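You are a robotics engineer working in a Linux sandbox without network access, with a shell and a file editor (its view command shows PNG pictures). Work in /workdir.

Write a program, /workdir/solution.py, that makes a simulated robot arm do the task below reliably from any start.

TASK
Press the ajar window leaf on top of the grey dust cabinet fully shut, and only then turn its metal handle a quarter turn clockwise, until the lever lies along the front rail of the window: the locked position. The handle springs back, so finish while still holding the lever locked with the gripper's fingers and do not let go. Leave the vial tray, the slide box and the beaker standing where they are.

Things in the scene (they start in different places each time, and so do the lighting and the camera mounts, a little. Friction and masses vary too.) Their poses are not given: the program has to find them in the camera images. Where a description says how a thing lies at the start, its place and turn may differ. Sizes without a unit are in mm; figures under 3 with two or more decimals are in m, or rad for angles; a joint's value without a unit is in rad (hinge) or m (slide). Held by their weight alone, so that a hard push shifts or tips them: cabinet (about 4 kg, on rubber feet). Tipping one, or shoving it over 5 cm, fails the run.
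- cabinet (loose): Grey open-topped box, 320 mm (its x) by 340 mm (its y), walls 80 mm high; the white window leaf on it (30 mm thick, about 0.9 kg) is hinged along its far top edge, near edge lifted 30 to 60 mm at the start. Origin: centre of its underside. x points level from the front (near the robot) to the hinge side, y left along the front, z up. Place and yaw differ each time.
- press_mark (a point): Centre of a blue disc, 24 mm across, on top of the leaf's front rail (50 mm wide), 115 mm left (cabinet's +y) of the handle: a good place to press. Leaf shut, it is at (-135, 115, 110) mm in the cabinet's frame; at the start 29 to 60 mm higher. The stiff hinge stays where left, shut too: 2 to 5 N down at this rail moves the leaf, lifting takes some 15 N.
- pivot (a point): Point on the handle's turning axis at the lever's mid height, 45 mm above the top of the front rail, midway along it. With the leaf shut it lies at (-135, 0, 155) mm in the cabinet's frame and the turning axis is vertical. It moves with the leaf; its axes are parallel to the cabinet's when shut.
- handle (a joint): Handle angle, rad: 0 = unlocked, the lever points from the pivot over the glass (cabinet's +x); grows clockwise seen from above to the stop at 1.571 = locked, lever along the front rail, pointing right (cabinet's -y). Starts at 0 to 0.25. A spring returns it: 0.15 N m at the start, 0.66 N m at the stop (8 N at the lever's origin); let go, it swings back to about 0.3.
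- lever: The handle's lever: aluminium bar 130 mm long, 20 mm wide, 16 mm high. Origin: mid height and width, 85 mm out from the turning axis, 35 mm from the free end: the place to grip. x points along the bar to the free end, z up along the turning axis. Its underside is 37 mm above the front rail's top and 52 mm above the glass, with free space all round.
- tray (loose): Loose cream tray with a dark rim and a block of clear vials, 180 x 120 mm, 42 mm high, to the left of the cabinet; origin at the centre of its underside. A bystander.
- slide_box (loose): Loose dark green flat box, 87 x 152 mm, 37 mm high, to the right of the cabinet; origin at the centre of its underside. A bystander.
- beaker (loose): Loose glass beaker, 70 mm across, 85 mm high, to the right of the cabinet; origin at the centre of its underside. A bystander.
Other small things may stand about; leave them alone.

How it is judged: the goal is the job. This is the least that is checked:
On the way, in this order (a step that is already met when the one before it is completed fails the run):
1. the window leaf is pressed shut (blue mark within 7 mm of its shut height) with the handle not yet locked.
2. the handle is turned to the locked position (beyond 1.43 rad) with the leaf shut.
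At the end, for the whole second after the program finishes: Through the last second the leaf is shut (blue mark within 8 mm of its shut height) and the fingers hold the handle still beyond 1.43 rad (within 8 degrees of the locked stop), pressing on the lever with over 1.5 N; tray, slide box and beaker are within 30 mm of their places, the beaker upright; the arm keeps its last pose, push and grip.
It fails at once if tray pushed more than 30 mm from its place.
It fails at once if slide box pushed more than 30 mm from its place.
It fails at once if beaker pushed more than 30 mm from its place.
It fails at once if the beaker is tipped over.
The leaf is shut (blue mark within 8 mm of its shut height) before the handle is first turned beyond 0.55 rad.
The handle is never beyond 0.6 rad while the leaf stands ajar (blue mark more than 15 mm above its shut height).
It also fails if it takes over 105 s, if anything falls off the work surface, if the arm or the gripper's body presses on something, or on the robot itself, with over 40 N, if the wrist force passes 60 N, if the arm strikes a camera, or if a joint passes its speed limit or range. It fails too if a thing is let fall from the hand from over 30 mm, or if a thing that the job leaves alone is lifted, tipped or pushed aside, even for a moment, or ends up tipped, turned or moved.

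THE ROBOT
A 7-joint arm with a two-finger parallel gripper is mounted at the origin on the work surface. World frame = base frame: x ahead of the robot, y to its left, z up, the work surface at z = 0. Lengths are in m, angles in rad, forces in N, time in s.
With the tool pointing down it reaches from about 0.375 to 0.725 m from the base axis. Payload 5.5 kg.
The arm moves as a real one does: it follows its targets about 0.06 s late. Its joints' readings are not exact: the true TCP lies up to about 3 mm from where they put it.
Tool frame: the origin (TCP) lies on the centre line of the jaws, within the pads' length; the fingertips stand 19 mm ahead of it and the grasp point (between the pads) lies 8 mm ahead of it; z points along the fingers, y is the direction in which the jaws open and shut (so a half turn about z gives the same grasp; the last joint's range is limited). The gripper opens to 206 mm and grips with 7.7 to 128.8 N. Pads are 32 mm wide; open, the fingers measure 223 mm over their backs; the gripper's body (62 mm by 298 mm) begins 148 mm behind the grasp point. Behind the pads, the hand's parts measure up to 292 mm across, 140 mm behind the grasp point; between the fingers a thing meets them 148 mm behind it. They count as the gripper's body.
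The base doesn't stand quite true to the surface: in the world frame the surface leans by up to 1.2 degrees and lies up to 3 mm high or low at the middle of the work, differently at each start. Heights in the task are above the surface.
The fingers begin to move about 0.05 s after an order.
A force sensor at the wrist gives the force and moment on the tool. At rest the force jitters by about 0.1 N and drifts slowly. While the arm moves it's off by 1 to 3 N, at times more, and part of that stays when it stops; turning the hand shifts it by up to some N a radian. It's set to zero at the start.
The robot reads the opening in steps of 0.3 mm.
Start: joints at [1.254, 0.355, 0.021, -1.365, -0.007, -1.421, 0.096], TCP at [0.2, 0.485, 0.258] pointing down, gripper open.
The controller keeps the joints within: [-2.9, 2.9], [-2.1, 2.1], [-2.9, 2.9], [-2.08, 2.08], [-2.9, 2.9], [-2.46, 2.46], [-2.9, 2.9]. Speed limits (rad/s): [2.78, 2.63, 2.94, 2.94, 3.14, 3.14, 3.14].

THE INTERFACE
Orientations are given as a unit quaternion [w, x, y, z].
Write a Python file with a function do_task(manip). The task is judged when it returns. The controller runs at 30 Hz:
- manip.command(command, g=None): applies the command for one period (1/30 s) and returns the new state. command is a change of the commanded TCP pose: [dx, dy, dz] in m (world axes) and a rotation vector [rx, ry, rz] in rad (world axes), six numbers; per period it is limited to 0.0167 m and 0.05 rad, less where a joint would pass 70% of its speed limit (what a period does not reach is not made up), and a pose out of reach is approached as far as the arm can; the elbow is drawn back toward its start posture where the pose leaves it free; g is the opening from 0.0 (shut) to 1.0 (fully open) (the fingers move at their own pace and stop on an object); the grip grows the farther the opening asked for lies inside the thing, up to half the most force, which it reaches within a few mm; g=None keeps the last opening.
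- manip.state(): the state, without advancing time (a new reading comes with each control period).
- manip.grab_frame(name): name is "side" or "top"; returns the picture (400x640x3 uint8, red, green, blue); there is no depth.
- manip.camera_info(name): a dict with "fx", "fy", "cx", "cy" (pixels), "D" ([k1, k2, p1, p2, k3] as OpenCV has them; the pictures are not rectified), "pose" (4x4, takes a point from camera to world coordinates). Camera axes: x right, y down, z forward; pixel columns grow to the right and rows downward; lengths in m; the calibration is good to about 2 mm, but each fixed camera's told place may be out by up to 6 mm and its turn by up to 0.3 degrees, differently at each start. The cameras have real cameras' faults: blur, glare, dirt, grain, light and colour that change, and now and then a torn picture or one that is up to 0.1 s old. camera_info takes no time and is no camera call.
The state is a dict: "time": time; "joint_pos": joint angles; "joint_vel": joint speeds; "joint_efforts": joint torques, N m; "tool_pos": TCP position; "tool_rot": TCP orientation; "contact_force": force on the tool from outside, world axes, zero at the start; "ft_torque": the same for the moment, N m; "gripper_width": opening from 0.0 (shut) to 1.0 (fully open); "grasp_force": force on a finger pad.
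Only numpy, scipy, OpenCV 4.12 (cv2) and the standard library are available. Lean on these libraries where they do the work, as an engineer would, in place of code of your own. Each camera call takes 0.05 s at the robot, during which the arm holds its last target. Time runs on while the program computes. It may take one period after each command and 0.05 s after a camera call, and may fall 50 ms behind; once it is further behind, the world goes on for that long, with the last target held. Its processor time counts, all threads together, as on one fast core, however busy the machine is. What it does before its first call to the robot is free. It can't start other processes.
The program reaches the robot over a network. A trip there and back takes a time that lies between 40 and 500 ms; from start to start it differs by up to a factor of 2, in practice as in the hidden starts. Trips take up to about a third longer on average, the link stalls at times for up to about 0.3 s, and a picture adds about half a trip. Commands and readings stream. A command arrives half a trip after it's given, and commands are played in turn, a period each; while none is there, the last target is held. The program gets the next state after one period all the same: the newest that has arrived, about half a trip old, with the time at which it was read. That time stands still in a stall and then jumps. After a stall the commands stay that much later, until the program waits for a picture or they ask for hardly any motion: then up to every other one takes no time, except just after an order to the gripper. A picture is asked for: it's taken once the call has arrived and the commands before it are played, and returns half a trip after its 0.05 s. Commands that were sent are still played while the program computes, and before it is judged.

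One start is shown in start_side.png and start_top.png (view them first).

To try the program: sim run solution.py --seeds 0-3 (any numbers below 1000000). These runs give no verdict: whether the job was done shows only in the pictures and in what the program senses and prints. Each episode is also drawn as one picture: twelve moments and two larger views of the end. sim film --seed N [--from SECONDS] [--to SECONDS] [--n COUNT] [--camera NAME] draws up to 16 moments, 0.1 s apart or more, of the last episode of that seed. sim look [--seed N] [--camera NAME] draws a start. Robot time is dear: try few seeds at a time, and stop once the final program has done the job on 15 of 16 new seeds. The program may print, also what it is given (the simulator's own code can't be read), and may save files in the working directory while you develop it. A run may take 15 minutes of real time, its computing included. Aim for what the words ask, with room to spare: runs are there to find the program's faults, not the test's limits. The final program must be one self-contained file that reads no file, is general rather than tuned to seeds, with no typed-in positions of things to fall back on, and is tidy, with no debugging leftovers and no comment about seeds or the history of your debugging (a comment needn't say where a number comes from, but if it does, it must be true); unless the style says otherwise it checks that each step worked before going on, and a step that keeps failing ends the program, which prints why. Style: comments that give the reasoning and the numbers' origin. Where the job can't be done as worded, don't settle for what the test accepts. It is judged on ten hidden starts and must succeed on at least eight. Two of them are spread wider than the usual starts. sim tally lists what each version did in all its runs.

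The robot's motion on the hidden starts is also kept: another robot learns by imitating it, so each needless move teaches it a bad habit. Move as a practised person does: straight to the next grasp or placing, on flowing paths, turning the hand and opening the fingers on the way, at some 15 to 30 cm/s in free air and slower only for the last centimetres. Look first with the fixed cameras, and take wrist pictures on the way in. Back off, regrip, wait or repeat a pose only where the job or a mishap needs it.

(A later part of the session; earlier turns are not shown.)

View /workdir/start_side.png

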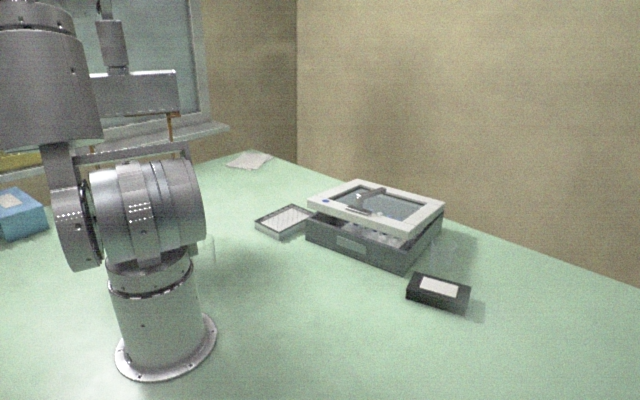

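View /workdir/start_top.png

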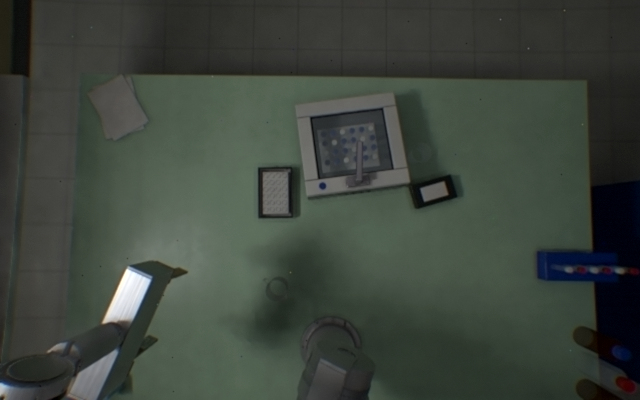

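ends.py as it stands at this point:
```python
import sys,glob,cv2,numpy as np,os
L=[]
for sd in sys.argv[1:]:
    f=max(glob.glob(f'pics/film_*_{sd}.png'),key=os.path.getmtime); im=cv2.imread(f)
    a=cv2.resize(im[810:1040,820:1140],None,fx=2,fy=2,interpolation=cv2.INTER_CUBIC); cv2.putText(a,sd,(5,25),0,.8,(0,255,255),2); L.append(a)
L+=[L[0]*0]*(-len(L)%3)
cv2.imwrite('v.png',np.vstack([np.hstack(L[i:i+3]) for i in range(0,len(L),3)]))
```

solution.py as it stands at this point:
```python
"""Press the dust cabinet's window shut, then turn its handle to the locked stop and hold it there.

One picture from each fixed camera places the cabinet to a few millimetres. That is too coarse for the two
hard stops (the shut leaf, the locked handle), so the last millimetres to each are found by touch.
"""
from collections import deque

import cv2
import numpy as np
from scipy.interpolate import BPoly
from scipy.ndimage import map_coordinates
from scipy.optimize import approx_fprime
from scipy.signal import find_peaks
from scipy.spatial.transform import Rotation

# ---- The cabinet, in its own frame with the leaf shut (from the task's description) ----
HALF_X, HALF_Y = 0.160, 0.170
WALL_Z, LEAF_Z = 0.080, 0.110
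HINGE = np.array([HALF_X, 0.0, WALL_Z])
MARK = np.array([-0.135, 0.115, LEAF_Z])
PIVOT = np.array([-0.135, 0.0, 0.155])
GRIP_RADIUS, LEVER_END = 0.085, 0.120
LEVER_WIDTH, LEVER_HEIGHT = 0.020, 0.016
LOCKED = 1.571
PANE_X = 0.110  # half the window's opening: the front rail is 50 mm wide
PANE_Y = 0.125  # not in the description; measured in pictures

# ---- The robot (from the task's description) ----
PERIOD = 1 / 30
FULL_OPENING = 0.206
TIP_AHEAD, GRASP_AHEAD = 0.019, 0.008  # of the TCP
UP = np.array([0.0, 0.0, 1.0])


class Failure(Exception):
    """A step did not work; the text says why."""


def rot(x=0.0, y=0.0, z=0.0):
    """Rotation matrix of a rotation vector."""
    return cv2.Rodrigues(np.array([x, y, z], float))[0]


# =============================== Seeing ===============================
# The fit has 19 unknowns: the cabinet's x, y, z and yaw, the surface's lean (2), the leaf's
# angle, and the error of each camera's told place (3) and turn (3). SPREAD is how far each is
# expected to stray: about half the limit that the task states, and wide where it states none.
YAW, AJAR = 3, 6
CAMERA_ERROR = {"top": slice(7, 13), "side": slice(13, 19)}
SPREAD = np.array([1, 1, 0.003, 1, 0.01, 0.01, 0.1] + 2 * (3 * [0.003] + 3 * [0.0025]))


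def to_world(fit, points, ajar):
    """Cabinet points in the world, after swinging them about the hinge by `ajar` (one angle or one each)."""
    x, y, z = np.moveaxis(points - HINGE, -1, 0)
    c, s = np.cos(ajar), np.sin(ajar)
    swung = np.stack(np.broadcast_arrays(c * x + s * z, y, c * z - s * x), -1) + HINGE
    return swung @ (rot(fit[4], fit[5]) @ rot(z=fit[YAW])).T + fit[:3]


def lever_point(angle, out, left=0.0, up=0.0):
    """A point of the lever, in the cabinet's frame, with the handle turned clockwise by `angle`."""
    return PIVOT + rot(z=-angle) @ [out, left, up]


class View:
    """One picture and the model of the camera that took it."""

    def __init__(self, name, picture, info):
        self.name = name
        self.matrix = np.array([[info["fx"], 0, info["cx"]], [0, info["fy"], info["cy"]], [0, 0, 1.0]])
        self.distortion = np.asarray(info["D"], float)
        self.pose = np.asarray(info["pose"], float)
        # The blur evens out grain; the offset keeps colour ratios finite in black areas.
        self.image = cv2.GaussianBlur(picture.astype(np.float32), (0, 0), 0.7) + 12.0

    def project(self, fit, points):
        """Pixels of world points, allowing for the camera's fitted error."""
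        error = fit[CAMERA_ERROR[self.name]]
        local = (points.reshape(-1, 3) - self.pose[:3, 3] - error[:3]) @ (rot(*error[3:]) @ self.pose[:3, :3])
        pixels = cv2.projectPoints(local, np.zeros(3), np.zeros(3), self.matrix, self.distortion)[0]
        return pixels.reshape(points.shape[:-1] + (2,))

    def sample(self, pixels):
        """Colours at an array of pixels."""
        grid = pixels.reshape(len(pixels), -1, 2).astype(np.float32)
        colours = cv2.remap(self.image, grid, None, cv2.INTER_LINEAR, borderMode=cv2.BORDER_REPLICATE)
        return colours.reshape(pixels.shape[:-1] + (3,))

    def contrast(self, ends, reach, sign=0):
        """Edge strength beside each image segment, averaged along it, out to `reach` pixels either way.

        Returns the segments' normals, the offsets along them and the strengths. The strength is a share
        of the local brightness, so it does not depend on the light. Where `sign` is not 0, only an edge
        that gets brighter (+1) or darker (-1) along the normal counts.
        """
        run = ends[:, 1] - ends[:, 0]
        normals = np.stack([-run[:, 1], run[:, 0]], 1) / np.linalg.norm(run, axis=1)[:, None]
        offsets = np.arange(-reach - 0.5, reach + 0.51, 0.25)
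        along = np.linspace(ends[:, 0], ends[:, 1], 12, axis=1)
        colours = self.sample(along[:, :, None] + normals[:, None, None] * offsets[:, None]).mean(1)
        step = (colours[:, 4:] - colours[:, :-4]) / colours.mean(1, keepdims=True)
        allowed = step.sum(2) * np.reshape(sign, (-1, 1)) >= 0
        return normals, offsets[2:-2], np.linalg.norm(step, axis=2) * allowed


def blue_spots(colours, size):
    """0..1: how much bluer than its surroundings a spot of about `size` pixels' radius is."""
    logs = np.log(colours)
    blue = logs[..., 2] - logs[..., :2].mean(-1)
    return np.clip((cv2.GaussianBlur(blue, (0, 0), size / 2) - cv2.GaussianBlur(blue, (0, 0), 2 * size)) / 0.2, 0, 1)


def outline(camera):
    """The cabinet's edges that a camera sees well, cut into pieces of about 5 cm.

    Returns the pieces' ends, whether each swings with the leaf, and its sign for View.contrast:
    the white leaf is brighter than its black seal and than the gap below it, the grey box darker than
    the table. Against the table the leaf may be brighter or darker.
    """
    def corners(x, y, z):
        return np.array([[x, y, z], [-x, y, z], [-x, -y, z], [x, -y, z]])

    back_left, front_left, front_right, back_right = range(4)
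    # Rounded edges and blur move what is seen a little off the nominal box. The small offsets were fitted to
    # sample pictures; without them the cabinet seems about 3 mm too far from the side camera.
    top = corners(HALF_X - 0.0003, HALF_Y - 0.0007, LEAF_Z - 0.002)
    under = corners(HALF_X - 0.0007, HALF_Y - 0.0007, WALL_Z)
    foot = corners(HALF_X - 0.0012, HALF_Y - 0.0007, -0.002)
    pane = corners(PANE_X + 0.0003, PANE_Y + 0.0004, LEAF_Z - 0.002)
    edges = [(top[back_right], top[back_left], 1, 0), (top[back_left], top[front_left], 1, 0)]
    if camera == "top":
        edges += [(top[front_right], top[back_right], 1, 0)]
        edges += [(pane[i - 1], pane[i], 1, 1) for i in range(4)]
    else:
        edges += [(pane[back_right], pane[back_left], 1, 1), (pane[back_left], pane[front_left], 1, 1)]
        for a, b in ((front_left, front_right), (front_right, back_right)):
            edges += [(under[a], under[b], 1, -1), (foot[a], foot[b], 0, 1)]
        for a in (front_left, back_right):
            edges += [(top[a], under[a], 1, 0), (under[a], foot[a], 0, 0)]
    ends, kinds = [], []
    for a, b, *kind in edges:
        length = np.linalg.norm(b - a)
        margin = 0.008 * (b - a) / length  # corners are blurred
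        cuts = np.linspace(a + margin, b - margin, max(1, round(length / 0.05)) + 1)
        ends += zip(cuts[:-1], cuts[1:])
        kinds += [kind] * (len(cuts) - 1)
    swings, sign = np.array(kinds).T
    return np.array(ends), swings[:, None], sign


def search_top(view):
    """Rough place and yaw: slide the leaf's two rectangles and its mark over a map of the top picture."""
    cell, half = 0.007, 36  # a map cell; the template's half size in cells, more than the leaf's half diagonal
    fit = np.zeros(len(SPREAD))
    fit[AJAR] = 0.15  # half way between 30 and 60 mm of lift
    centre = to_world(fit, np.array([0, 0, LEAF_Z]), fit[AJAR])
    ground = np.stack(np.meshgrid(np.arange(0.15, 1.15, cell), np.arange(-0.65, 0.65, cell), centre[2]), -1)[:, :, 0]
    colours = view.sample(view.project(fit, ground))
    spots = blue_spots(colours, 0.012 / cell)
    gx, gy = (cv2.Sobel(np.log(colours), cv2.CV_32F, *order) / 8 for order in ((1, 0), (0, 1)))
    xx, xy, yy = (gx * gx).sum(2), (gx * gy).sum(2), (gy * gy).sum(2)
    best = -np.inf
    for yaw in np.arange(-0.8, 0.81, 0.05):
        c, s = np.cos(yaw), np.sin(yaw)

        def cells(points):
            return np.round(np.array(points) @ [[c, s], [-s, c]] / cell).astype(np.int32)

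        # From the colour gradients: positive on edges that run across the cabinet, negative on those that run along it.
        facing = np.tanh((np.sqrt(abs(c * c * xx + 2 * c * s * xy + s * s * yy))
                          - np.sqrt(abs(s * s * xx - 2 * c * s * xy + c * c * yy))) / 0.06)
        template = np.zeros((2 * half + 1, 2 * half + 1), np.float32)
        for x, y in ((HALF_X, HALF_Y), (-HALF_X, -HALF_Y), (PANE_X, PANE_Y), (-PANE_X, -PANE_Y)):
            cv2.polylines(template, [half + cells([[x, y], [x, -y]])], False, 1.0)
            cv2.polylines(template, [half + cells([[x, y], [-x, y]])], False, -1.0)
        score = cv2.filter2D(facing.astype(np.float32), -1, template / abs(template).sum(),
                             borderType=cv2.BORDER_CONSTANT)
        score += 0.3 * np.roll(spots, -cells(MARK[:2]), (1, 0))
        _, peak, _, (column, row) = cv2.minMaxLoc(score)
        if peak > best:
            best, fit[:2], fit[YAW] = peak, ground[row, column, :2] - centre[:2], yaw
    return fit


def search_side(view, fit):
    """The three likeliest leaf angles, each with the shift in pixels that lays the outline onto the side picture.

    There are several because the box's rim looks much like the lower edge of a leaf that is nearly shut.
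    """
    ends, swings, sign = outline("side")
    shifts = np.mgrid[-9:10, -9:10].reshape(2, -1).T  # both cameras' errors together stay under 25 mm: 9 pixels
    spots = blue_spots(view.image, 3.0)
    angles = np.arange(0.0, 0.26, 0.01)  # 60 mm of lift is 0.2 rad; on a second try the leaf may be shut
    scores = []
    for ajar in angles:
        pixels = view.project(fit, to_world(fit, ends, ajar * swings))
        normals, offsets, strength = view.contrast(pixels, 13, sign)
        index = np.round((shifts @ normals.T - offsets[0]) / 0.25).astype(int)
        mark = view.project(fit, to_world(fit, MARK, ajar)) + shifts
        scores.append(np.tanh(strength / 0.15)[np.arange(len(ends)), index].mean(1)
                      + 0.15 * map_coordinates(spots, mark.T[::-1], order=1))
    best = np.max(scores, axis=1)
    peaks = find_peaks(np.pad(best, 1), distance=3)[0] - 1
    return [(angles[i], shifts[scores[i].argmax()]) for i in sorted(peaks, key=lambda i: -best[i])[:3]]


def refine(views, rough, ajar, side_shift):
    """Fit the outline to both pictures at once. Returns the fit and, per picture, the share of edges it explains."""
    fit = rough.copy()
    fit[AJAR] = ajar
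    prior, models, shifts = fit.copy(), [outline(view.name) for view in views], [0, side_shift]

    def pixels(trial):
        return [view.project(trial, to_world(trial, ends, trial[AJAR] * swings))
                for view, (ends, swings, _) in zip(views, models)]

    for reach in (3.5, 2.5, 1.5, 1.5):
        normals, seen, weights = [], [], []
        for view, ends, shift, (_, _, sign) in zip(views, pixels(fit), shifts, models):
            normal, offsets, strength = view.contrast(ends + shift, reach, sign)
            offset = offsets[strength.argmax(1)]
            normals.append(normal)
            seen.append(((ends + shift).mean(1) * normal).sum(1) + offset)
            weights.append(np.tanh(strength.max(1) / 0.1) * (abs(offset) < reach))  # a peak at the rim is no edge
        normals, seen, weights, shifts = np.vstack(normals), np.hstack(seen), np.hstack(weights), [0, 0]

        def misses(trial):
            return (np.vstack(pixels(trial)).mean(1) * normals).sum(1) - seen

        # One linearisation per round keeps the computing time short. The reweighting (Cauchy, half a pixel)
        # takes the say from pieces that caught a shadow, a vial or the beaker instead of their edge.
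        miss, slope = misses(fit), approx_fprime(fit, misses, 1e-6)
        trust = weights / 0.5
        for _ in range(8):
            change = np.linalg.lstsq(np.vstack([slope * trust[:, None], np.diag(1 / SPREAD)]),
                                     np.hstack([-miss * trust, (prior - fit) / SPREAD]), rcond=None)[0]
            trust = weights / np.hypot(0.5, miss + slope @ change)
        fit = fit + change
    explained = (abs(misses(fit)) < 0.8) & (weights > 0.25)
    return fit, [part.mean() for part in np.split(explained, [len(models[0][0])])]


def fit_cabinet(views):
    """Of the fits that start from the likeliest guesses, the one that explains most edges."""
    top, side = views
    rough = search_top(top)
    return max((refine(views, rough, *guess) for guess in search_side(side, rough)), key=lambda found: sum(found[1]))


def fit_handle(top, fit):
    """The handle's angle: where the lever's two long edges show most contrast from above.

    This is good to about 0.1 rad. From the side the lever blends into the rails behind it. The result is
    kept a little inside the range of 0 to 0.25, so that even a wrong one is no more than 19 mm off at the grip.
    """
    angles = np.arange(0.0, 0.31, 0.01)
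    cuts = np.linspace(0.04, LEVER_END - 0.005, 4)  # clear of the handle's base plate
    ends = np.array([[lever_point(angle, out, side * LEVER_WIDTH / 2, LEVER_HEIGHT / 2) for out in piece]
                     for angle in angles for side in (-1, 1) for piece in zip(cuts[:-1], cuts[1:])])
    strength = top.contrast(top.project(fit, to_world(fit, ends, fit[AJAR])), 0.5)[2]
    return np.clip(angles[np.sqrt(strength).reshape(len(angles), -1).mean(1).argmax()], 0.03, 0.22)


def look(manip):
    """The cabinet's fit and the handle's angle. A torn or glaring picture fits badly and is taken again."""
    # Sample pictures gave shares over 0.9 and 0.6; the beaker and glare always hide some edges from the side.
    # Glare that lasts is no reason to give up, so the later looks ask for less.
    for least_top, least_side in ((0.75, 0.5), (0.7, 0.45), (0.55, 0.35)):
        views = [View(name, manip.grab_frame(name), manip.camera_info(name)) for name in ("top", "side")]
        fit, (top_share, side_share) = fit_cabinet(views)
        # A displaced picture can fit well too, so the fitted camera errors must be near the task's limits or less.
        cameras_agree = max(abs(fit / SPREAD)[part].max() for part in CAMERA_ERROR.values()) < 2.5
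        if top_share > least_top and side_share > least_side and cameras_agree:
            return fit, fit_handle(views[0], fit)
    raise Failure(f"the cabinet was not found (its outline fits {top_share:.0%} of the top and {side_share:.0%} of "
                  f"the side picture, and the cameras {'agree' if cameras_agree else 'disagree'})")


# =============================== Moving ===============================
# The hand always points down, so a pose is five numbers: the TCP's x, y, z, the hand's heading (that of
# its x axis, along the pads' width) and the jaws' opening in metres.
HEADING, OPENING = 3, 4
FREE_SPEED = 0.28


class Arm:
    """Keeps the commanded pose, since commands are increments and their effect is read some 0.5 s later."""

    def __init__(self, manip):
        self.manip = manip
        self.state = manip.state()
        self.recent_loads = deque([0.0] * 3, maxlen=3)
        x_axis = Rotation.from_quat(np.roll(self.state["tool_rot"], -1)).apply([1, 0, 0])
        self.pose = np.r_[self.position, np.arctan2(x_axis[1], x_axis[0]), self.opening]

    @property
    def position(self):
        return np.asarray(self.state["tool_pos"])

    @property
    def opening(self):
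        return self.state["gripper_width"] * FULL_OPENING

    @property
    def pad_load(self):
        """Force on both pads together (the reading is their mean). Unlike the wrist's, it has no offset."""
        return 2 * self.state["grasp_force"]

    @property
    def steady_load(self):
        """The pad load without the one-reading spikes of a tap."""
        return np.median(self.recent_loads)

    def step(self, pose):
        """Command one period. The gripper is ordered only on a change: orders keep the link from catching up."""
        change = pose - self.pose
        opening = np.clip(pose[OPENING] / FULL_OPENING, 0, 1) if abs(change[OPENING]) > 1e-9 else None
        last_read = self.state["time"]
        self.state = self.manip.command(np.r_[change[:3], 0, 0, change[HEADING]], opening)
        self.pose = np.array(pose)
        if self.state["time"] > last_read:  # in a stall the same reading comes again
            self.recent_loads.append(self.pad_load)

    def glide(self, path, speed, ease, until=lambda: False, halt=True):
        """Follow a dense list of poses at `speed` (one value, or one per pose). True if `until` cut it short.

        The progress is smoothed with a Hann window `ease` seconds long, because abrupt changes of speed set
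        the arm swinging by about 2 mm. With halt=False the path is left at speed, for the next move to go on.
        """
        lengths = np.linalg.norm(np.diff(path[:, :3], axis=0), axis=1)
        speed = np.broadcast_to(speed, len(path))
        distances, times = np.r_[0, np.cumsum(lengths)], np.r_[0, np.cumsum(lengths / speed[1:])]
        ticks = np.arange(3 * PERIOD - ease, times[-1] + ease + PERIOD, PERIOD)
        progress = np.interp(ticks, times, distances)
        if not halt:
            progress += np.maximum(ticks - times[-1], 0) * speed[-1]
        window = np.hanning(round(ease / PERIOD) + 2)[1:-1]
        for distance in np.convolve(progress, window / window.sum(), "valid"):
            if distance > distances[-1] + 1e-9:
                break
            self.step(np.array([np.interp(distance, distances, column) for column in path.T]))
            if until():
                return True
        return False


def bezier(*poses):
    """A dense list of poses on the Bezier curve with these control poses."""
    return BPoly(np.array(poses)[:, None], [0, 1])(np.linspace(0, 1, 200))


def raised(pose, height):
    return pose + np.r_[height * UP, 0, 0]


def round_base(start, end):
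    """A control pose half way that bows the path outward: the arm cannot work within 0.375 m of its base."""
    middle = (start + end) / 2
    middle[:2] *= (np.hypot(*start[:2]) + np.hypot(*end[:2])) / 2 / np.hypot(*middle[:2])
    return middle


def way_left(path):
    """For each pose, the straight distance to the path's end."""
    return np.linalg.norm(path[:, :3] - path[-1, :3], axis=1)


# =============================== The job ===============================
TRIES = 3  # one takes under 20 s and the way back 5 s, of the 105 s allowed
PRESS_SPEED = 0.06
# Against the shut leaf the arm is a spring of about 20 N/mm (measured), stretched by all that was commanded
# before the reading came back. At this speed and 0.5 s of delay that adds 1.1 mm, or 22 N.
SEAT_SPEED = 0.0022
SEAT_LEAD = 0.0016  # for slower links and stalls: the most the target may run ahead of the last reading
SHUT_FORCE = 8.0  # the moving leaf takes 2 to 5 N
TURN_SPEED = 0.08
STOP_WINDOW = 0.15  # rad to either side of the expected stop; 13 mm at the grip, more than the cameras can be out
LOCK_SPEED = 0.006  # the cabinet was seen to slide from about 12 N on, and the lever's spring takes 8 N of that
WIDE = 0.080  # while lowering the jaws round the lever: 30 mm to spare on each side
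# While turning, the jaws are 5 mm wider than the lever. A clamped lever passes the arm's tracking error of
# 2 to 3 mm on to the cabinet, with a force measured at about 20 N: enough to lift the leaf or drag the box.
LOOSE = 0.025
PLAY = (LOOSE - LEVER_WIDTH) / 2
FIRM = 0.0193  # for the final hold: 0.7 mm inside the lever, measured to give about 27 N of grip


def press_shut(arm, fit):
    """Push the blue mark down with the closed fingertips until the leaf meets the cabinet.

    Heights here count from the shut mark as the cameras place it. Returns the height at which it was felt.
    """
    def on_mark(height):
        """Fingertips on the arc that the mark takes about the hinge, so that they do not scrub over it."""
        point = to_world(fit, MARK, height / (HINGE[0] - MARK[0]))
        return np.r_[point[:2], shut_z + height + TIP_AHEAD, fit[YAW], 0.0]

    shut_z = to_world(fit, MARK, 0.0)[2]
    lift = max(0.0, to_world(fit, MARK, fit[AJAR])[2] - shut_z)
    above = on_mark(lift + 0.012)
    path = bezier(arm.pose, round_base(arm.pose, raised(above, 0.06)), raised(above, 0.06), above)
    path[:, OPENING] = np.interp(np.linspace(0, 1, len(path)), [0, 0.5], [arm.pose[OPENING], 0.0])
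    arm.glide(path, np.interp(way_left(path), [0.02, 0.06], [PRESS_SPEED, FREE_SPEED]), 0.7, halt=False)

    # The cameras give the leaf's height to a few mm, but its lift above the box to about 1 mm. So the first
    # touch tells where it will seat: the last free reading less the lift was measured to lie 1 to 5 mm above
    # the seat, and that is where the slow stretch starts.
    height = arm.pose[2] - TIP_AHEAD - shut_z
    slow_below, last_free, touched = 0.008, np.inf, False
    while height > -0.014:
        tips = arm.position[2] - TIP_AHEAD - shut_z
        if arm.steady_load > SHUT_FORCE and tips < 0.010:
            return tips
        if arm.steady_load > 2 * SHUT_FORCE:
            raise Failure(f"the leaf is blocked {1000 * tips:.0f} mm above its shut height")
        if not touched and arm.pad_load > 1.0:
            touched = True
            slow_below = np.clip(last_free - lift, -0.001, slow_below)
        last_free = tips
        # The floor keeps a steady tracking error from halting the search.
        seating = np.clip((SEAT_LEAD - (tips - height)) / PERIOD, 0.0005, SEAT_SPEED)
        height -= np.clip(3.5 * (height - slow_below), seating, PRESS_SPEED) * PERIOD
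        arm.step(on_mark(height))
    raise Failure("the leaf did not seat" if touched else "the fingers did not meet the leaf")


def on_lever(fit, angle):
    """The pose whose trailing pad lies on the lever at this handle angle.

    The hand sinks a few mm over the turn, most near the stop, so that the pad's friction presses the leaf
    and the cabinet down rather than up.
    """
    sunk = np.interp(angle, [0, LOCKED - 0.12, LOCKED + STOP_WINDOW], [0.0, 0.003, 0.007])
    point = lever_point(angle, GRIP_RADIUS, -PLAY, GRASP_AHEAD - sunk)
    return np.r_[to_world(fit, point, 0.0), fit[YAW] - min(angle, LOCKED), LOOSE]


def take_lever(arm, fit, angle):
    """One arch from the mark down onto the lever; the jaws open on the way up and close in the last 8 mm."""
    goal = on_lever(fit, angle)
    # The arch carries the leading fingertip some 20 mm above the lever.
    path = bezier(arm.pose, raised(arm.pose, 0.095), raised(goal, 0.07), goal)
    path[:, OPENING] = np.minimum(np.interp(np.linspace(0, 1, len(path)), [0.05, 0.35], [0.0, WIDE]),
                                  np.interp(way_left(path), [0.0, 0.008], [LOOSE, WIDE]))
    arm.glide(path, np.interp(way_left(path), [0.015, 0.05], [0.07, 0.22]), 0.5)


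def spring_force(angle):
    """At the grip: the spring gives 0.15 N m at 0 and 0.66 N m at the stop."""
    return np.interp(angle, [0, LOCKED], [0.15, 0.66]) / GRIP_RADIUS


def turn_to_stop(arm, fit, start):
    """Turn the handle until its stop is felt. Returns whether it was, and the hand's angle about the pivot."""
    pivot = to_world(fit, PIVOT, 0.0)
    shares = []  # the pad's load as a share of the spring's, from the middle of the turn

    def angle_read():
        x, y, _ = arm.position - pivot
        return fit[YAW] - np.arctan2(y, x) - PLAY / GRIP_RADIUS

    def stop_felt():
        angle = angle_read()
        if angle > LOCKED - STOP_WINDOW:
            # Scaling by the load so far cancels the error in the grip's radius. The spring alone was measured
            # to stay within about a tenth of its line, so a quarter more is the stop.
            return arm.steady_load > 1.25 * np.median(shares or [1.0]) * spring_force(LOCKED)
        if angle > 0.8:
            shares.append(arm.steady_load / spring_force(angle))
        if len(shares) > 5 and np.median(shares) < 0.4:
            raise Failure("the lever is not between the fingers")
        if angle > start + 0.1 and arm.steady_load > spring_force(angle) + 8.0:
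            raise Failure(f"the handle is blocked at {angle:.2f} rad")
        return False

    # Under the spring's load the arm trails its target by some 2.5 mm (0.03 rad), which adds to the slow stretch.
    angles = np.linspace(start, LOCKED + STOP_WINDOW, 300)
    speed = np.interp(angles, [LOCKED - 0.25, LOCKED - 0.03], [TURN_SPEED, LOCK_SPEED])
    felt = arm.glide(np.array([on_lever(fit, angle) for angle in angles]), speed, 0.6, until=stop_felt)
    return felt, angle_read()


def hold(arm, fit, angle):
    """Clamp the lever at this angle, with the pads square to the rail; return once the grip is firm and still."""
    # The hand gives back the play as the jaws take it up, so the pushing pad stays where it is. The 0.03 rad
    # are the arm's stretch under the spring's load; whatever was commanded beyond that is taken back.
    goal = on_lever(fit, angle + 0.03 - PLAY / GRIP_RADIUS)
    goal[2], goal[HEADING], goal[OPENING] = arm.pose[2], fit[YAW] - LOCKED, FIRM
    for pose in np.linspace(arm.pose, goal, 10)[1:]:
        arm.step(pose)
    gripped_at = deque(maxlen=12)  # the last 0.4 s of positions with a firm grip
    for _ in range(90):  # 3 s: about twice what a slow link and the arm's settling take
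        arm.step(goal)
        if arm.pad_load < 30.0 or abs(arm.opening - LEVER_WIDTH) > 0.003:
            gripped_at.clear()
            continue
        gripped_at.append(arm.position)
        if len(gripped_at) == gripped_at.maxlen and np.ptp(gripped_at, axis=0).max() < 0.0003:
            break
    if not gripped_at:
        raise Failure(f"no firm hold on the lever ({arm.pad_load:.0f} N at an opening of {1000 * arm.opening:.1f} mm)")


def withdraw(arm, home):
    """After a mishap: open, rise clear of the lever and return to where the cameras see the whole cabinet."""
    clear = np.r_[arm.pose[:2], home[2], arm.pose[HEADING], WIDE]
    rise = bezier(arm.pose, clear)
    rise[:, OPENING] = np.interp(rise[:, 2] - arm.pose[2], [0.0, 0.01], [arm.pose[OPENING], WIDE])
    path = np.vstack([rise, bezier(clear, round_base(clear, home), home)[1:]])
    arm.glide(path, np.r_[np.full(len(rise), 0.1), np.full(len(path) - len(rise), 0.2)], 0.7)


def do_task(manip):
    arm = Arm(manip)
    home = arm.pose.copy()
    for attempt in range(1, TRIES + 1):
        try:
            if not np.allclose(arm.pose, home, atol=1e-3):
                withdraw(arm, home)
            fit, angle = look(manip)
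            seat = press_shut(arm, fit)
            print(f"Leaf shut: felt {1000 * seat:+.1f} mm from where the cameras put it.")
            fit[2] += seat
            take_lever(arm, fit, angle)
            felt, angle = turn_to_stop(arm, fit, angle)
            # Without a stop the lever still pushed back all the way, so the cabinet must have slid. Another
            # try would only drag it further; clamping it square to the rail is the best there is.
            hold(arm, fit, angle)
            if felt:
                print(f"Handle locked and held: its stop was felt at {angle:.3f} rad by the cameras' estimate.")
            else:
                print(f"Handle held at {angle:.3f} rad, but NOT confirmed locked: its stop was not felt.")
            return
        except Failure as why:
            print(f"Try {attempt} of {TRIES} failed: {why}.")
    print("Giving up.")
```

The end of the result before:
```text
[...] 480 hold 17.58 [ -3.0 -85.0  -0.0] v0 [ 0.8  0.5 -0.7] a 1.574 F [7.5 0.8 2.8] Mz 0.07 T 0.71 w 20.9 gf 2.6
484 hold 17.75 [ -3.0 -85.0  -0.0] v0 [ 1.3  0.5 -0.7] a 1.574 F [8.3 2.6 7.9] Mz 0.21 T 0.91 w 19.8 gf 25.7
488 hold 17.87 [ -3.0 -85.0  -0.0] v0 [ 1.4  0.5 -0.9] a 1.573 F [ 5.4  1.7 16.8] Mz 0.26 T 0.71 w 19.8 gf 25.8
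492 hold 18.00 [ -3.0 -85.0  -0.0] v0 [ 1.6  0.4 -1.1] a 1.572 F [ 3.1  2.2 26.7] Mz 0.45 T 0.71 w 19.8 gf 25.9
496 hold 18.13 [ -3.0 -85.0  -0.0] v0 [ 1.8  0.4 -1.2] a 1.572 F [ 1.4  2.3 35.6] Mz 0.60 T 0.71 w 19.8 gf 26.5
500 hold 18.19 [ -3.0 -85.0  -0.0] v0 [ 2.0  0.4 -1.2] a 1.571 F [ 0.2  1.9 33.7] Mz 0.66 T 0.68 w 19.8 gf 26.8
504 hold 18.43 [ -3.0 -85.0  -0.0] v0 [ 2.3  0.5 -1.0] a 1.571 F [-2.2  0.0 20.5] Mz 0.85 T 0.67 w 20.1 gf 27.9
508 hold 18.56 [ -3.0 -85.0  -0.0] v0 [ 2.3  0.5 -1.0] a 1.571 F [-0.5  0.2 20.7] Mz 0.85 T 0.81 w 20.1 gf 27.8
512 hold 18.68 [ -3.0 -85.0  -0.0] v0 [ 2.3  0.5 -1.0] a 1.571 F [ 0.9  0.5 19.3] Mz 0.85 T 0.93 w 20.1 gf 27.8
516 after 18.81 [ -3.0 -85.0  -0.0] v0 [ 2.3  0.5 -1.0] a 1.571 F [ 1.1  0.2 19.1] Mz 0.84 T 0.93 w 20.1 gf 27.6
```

```bash
cd /workdir; python3 - <<'E'
s=open('solution.py').read()
def rep(a,b):
    global s
    assert s.count(a)==1,(s.count(a),a); s=s.replace(a,b)
rep("FIRM = 0.0193  # for the final hold: 0.7 mm inside the lever, measured to give about 27 N of grip",
"""# The final hold: 0.2 mm inside the lever, measured to give 11 to 22 N on each pad. That is ample for the spring,
# yet lets the pads slip up or down while the arm settles instead of building up force.
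FIRM = 0.0198
HOLD_LOAD = 14.0  # on both pads together; the spring alone gives 8 N""")
rep("arm.pad_load < 30.0","arm.pad_load < HOLD_LOAD")
open('solution.py','w').write(s)
E
awk 'length>120' solution.py; sim run solution.py --seeds 300-305 | grep -v drawn | grep -v printed; python3 ends.py 300 301 302 303 304 305
```

View /workdir/v.png

```text
seed 300: ran (17.11 s, 0.12 s of it while the program computed)
  peaks (forces smoothed over 0.04 s; joint_speed as a share of its limit): {'wrist_N': 27.8, 'joint_speed': 0.27}
    Leaf shut: felt -2.9 mm from where the cameras put it.
    Handle locked and held: its stop was felt at 1.583 rad by the cameras' estimate.
seed 301: ran (18.61 s, 0.23 s of it while the program computed)
  peaks (forces smoothed over 0.04 s; joint_speed as a share of its limit): {'wrist_N': 26.09, 'joint_speed': 0.24}
    Leaf shut: felt -2.9 mm from where the cameras put it.
    Handle locked and held: its stop was felt at 1.580 rad by the cameras' estimate.
seed 302: ran (17.89 s, 0.13 s of it while the program computed)
  peaks (forces smoothed over 0.04 s; joint_speed as a share of its limit): {'wrist_N': 28.33, 'joint_speed': 0.26}
    Leaf shut: felt +2.2 mm from where the cameras put it.
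    Handle locked and held: its stop was felt at 1.616 rad by the cameras' estimate.
seed 303: ran (17.1 s, 0.18 s of it while the program computed)
  peaks (forces smoothed over 0.04 s; joint_speed as a share of its limit): {'wrist_N': 25.25, 'joint_speed': 0.25}
    Leaf shut: felt -1.0 mm from where the cameras put it.
    Handle locked and held: its stop was felt at 1.588 rad by the cameras' estimate.
seed 304: ran (18.46 s, 0.19 s of it while the program computed)
  peaks (forces smoothed over 0.04 s; joint_speed as a share of its limit): {'wrist_N': 32.95, 'joint_speed': 0.25}
    Leaf shut: felt -0.3 mm from where the cameras put it.
    Handle locked and held: its stop was felt at 1.597 rad by the cameras' estimate.
seed 305: ran (17.69 s, 0.18 s of it while the program computed)
  peaks (forces smoothed over 0.04 s; joint_speed as a share of its limit): {'wrist_N': 29.85, 'joint_speed': 0.25}
    Leaf shut: felt -0.5 mm from where the cameras put it.
    Handle locked and held: its stop was felt at 1.583 rad by the cameras' estimate.
6 run
```

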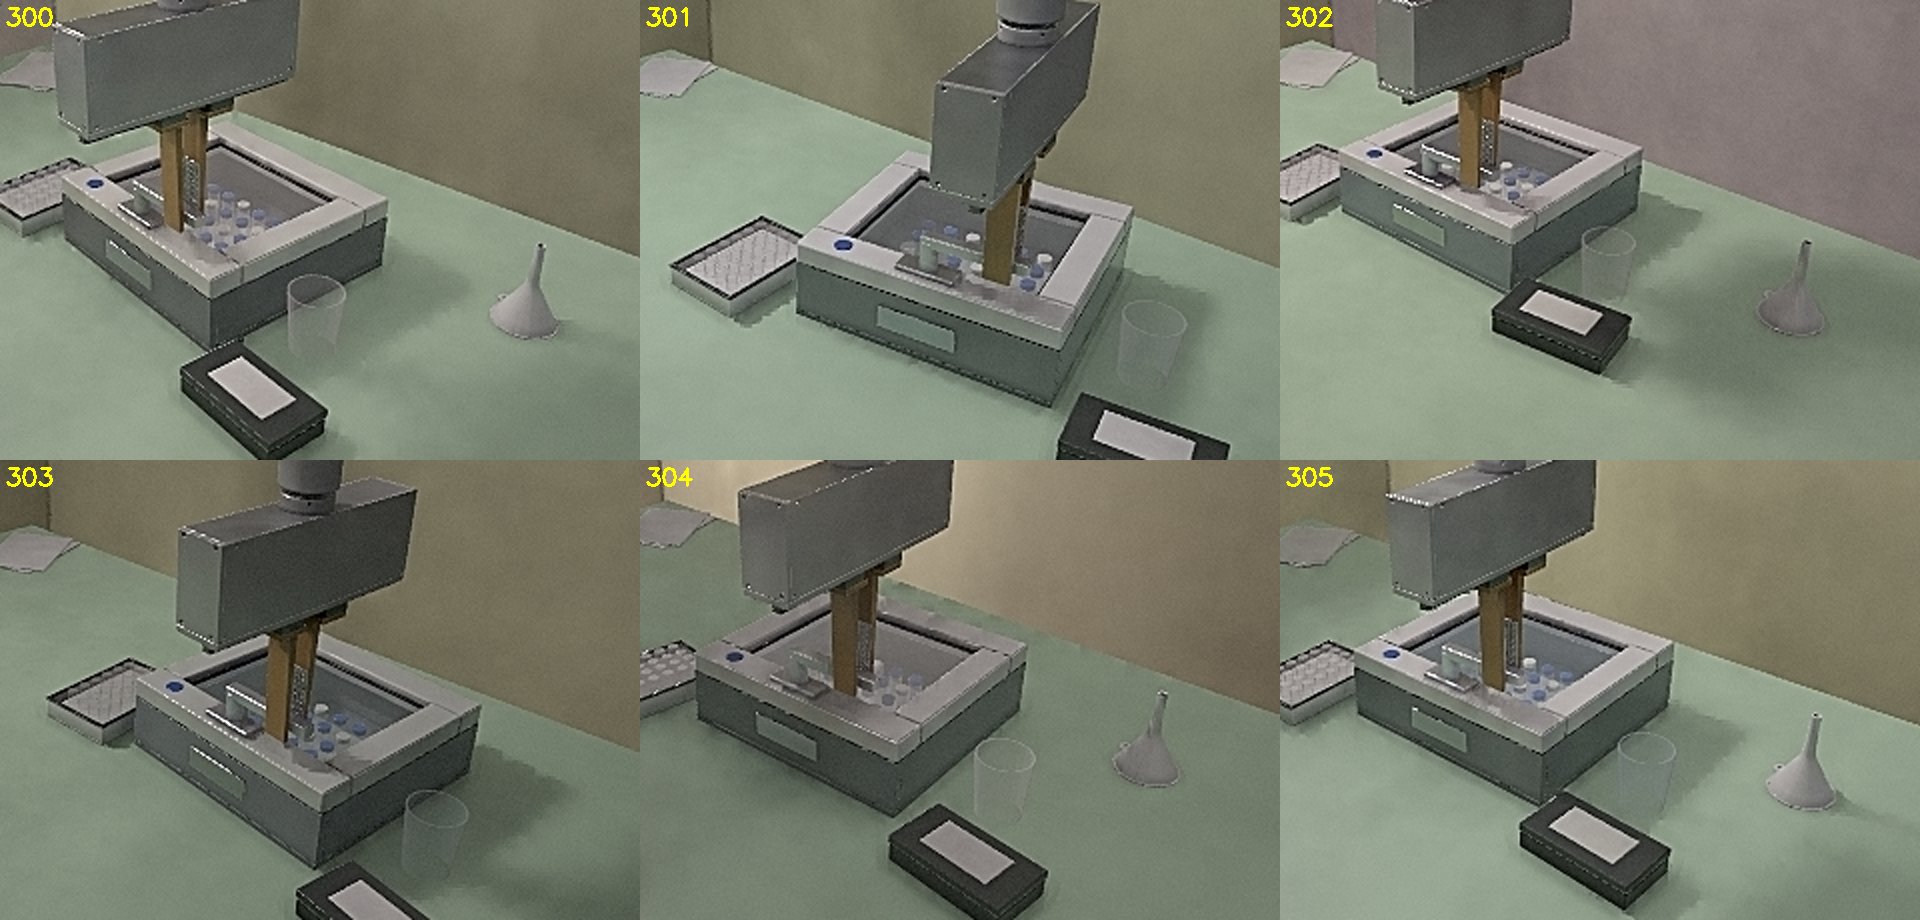

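```bash
cd /workdir; sim run solution.py --seeds 306-310 | grep -v drawn | grep -v printed; sim run solution.py --seeds 311-315 | grep -v drawn | grep -v printed; python3 ends.py $(seq 306 315); sim tally | tail -4
for s in 300 304 308 312; do sim film --seed $s --from 11 --to 30 --n 4 --camera side; done
```

View /workdir/v.png

```text
seed 306: ran (17.13 s, 0.16 s of it while the program computed)
  peaks (forces smoothed over 0.04 s; joint_speed as a share of its limit): {'wrist_N': 22.97, 'joint_speed': 0.24}
    Leaf shut: felt -1.2 mm from where the cameras put it.
    Handle locked and held: its stop was felt at 1.591 rad by the cameras' estimate.
seed 307: ran (19.49 s, 0.18 s of it while the program computed)
  peaks (forces smoothed over 0.04 s; joint_speed as a share of its limit): {'wrist_N': 22.36, 'joint_speed': 0.25}
    Leaf shut: felt -1.2 mm from where the cameras put it.
    Handle locked and held: its stop was felt at 1.597 rad by the cameras' estimate.
seed 308: ran (16.46 s, 0.16 s of it while the program computed)
  peaks (forces smoothed over 0.04 s; joint_speed as a share of its limit): {'wrist_N': 24.19, 'joint_speed': 0.25}
    Leaf shut: felt +0.2 mm from where the cameras put it.
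    Handle locked and held: its stop was felt at 1.554 rad by the cameras' estimate.
seed 309: ran (20.9 s, 0.17 s of it while the program computed)
  peaks (forces smoothed over 0.04 s; joint_speed as a share of its limit): {'wrist_N': 21.82, 'joint_speed': 0.25}
    Leaf shut: felt -4.4 mm from where the cameras put it.
    Handle locked and held: its stop was felt at 1.626 rad by the cameras' estimate.
seed 310: ran (22.35 s, 0.16 s of it while the program computed)
  peaks (forces smoothed over 0.04 s; joint_speed as a share of its limit): {'wrist_N': 23.61, 'joint_speed': 0.26}
    Leaf shut: felt -4.0 mm from where the cameras put it.
    Handle locked and held: its stop was felt at 1.602 rad by the cameras' estimate.
5 run
seed 311: ran (16.62 s, 0.21 s of it while the program computed)
  peaks (forces smoothed over 0.04 s; joint_speed as a share of its limit): {'wrist_N': 24.69, 'joint_speed': 0.24}
    Leaf shut: felt +0.9 mm from where the cameras put it.
    Handle locked and held: its stop was felt at 1.589 rad by the cameras' estimate.
seed 312: ran (20.72 s, 0.21 s of it while the program computed)
  peaks (forces smoothed over 0.04 s; joint_speed as a share of its limit): {'wrist_N': 23.65, 'joint_speed': 0.26}
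    Leaf shut: felt -3.1 mm from where the cameras put it.
    Handle locked and held: its stop was felt at 1.564 rad by the cameras' estimate.
seed 313: ran (17.35 s, 0.2 s of it while the program computed)
  peaks (forces smoothed over 0.04 s; joint_speed as a share of its limit): {'wrist_N': 25.46, 'joint_speed': 0.25}
    Leaf shut: felt -1.3 mm from where the cameras put it.
    Handle locked and held: its stop was felt at 1.572 rad by the cameras' estimate.
seed 314: ran (16.66 s, 0.09 s of it while the program computed)
  peaks (forces smoothed over 0.04 s; joint_speed as a share of its limit): {'wrist_N': 26.73, 'joint_speed': 0.26}
    Leaf shut: felt -1.3 mm from where the cameras put it.
    Handle locked and held: its stop was felt at 1.582 rad by the cameras' estimate.
seed 315: ran (18.33 s, 0.27 s of it while the program computed)
  peaks (forces smoothed over 0.04 s; joint_speed as a share of its limit): {'wrist_N': 26.67, 'joint_speed': 0.26}
    Leaf shut: felt -1.9 mm from where the cameras put it.
    Handle locked and held: its stop was felt at 1.568 rad by the cameras' estimate.
5 run
version 11, dev.py: 2 runs, on seeds 102-103; peak wrist force 38 N, highest fall 0 mm, largest shift of a thing to be left alone 0 mm
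version 12, solution.py: 4 runs, on seeds 200-203; peak wrist force 39 N, highest fall 0 mm, largest shift of a thing to be left alone 0 mm
version 13, dev.py: 2 runs, on seeds 200,203; peak wrist force 40 N, highest fall 0 mm, largest shift of a thing to be left alone 0 mm
version 14, solution.py as it stands: 16 runs, on seeds 300-315; peak wrist force 33 N, highest fall 0 mm, largest shift of a thing to be left alone 0 mm
picture: /workdir/pics/part_4_300.png
picture: /workdir/pics/part_5_304.png
picture: /workdir/pics/part_6_308.png
picture: /workdir/pics/part_7_312.png
```

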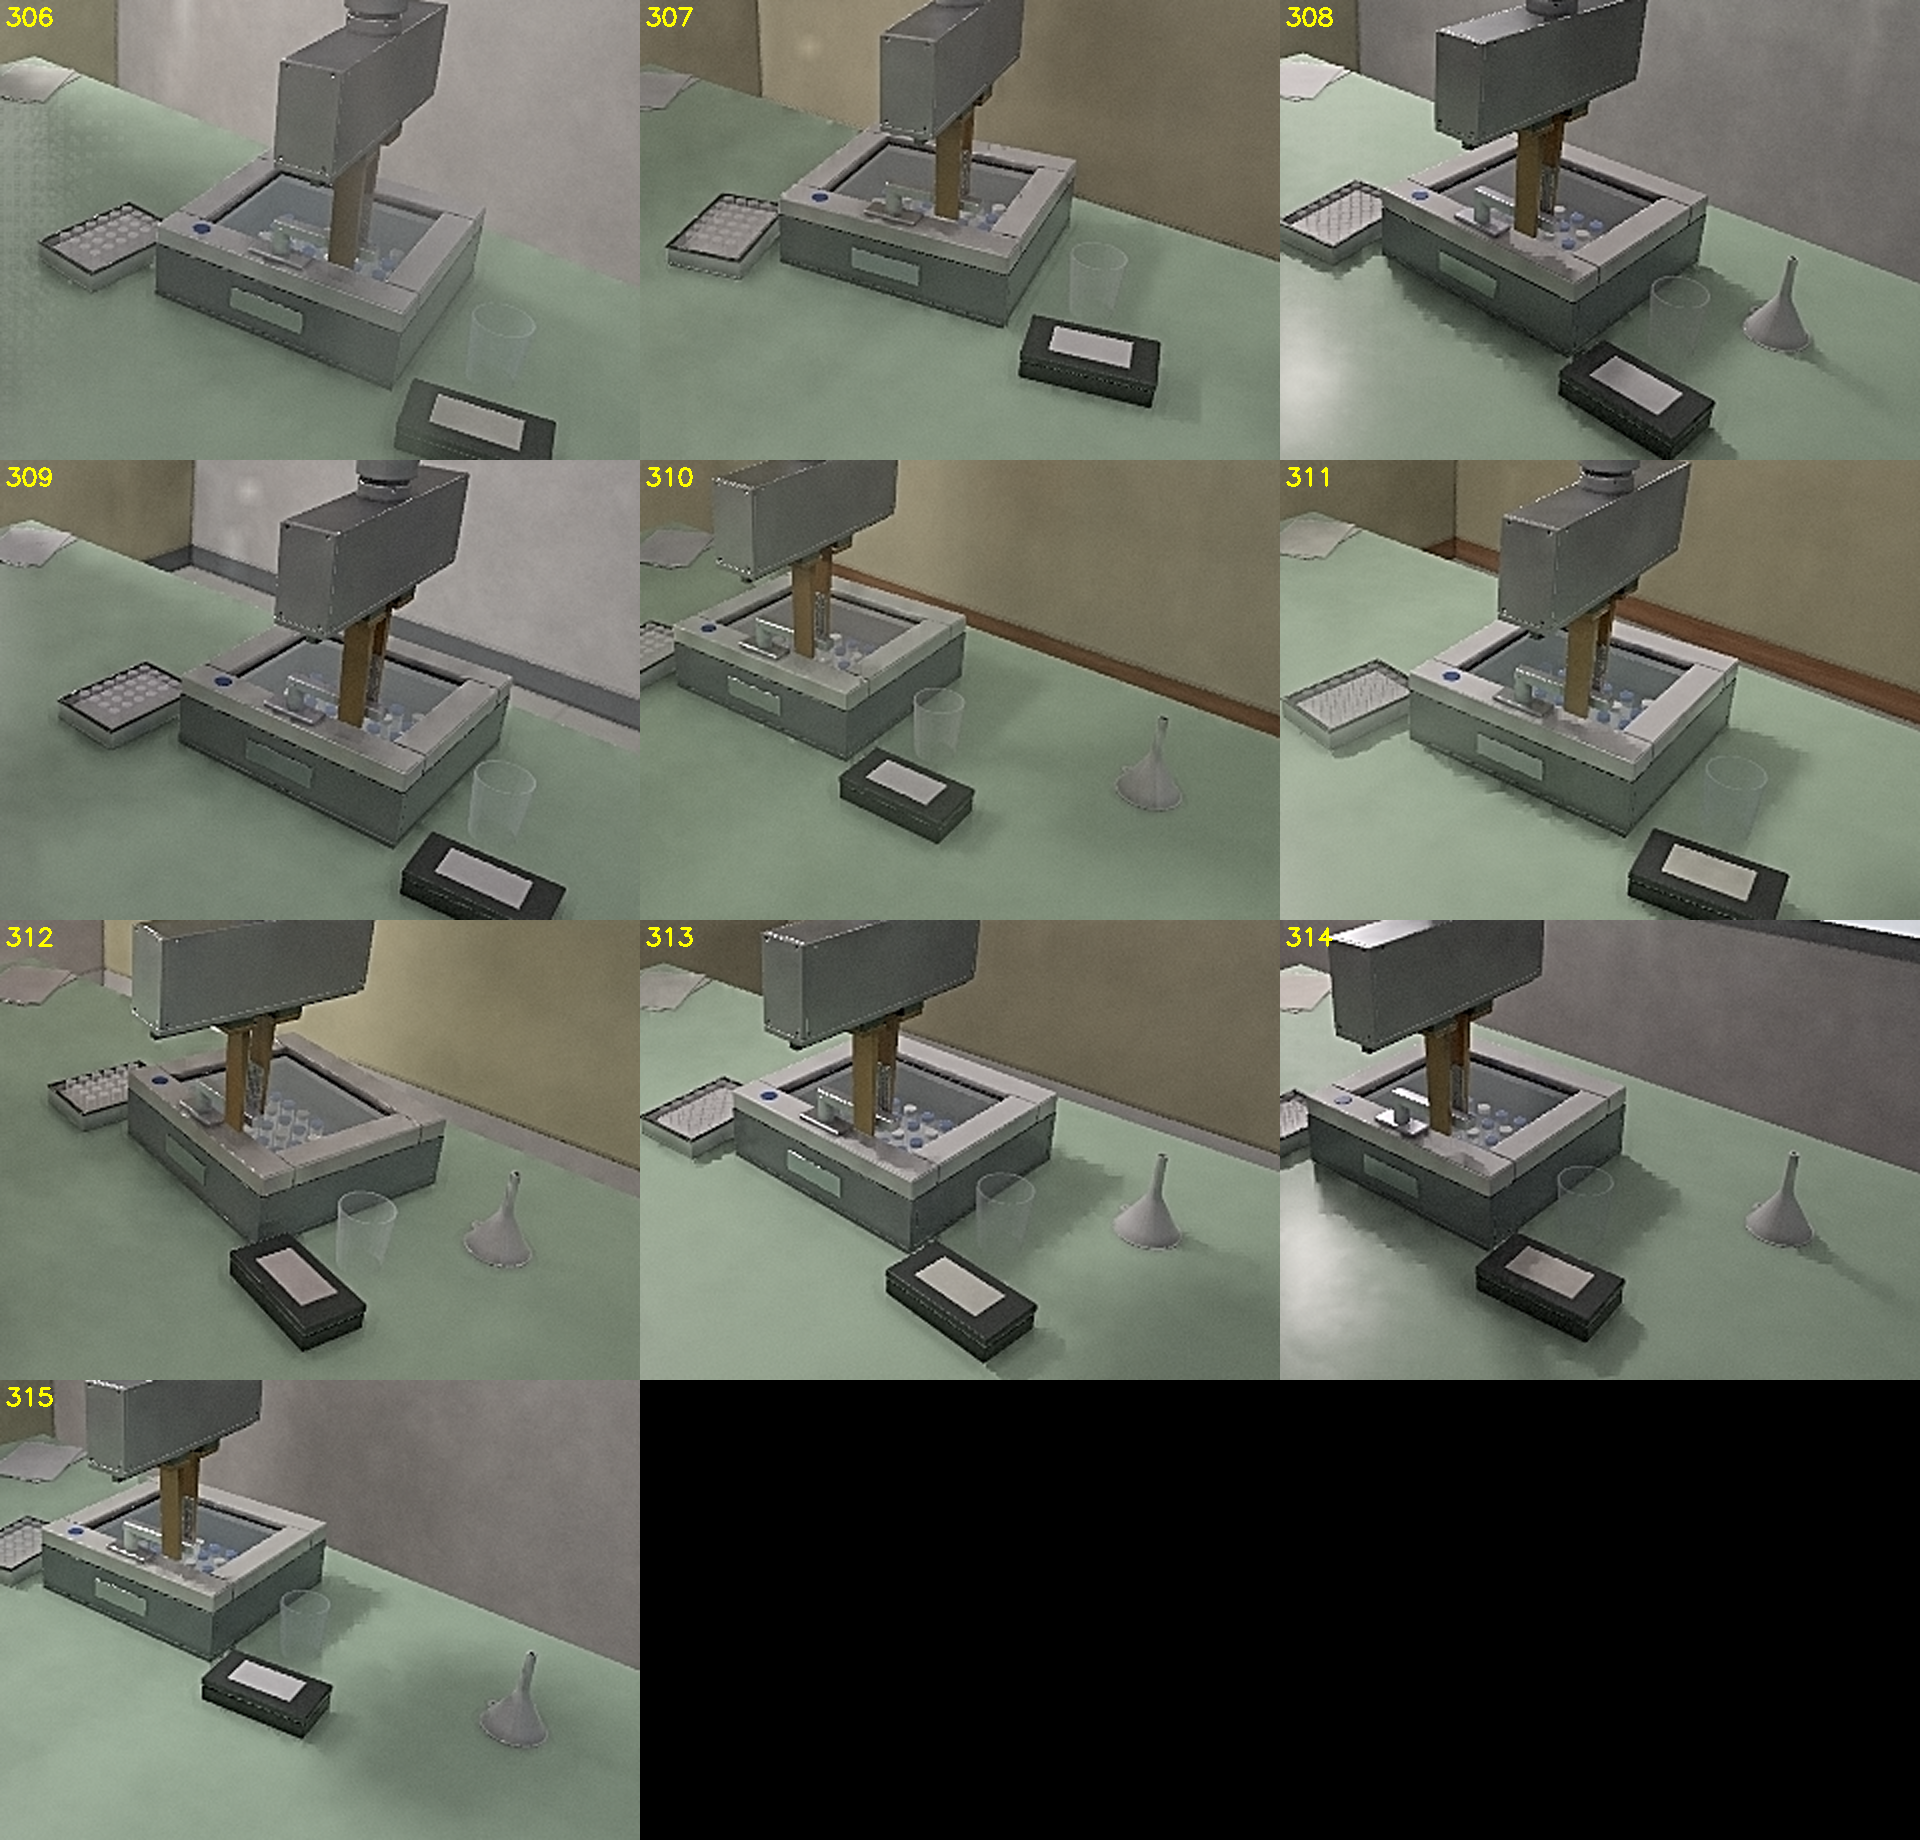

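```bash
cd /workdir; python3 - <<'E'
import cv2,numpy as np,glob
for f in sorted(glob.glob('pics/part_[4-7]_3*.png')):
    im=cv2.imread(f,0); a=im[:450,:600].copy(); b=im[450:900,600:1200].copy()
    col=cv2.imread(f)[:450,:600].astype(int); blue=(col[...,0]-col[...,2])*(np.arange(600)>240)*(np.arange(600)<380)[None]; blue[:180]=0; blue[260:]=0
    y,x=np.unravel_index(cv2.GaussianBlur(blue.astype(np.float32),(0,0),1.5).argmax(),blue.shape)
    m=np.zeros_like(a); m[y+8:y+75,x-15:x+150]=255
    p=cv2.goodFeaturesToTrack(a,40,.03,6,mask=m); q,st,err=cv2.calcOpticalFlowPyrLK(a,b,p,None,winSize=(11,11),maxLevel=0)
    d=np.linalg.norm(q-p,axis=2)[(err<6)&(st>0)]*3.0
    print(f,len(d),'shift mm: median %.1f, 90%% %.1f'%(np.median(d),np.percentile(d,90)))
E
sed -i 's/one takes under 20 s and the way back 5 s/one takes about 20 s and the way back 5 s/' solution.py; python3 -m py_compile solution.py; sim tally | tail -2
```

```text
pics/part_4_300.png 6 shift mm: median 0.6, 90% 0.8
pics/part_5_304.png 14 shift mm: median 0.8, 90% 2.3
pics/part_6_308.png 17 shift mm: median 0.8, 90% 1.8
pics/part_7_312.png 22 shift mm: median 0.4, 90% 1.5
version 14, solution.py: 16 runs, on seeds 300-315; peak wrist force 33 N, highest fall 0 mm, largest shift of a thing to be left alone 0 mm
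The program as it stands hasn't run.
```

```bash
cd /workdir; sim run solution.py --seeds 316; python3 ends.py 316; sim tally | tail -2
```

View /workdir/v.png

```text
seed 316: ran (17.73 s, 0.15 s of it while the program computed)
  peaks (forces smoothed over 0.04 s; joint_speed as a share of its limit): {'wrist_N': 27.88, 'joint_speed': 0.24}
  printed:
    Leaf shut: felt +0.9 mm from where the cameras put it.
    Handle locked and held: its stop was felt at 1.559 rad by the cameras' estimate.
seed 316 drawn, picture: /workdir/pics/film_63_316.png
1 run
version 14, solution.py: 16 runs, on seeds 300-315; peak wrist force 33 N, highest fall 0 mm, largest shift of a thing to be left alone 0 mm
version 15, solution.py as it stands: 1 runs, on seeds 316; peak wrist force 28 N, highest fall 0 mm, largest shift of a thing to be left alone 0 mm
```

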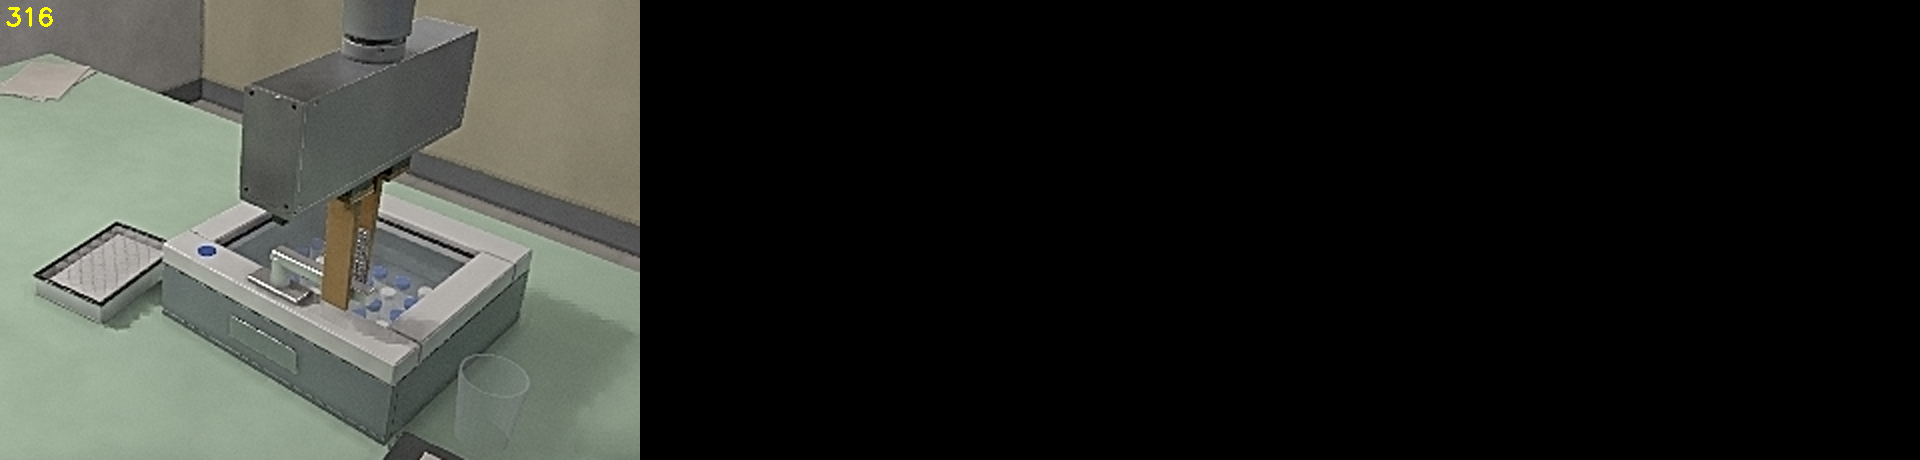

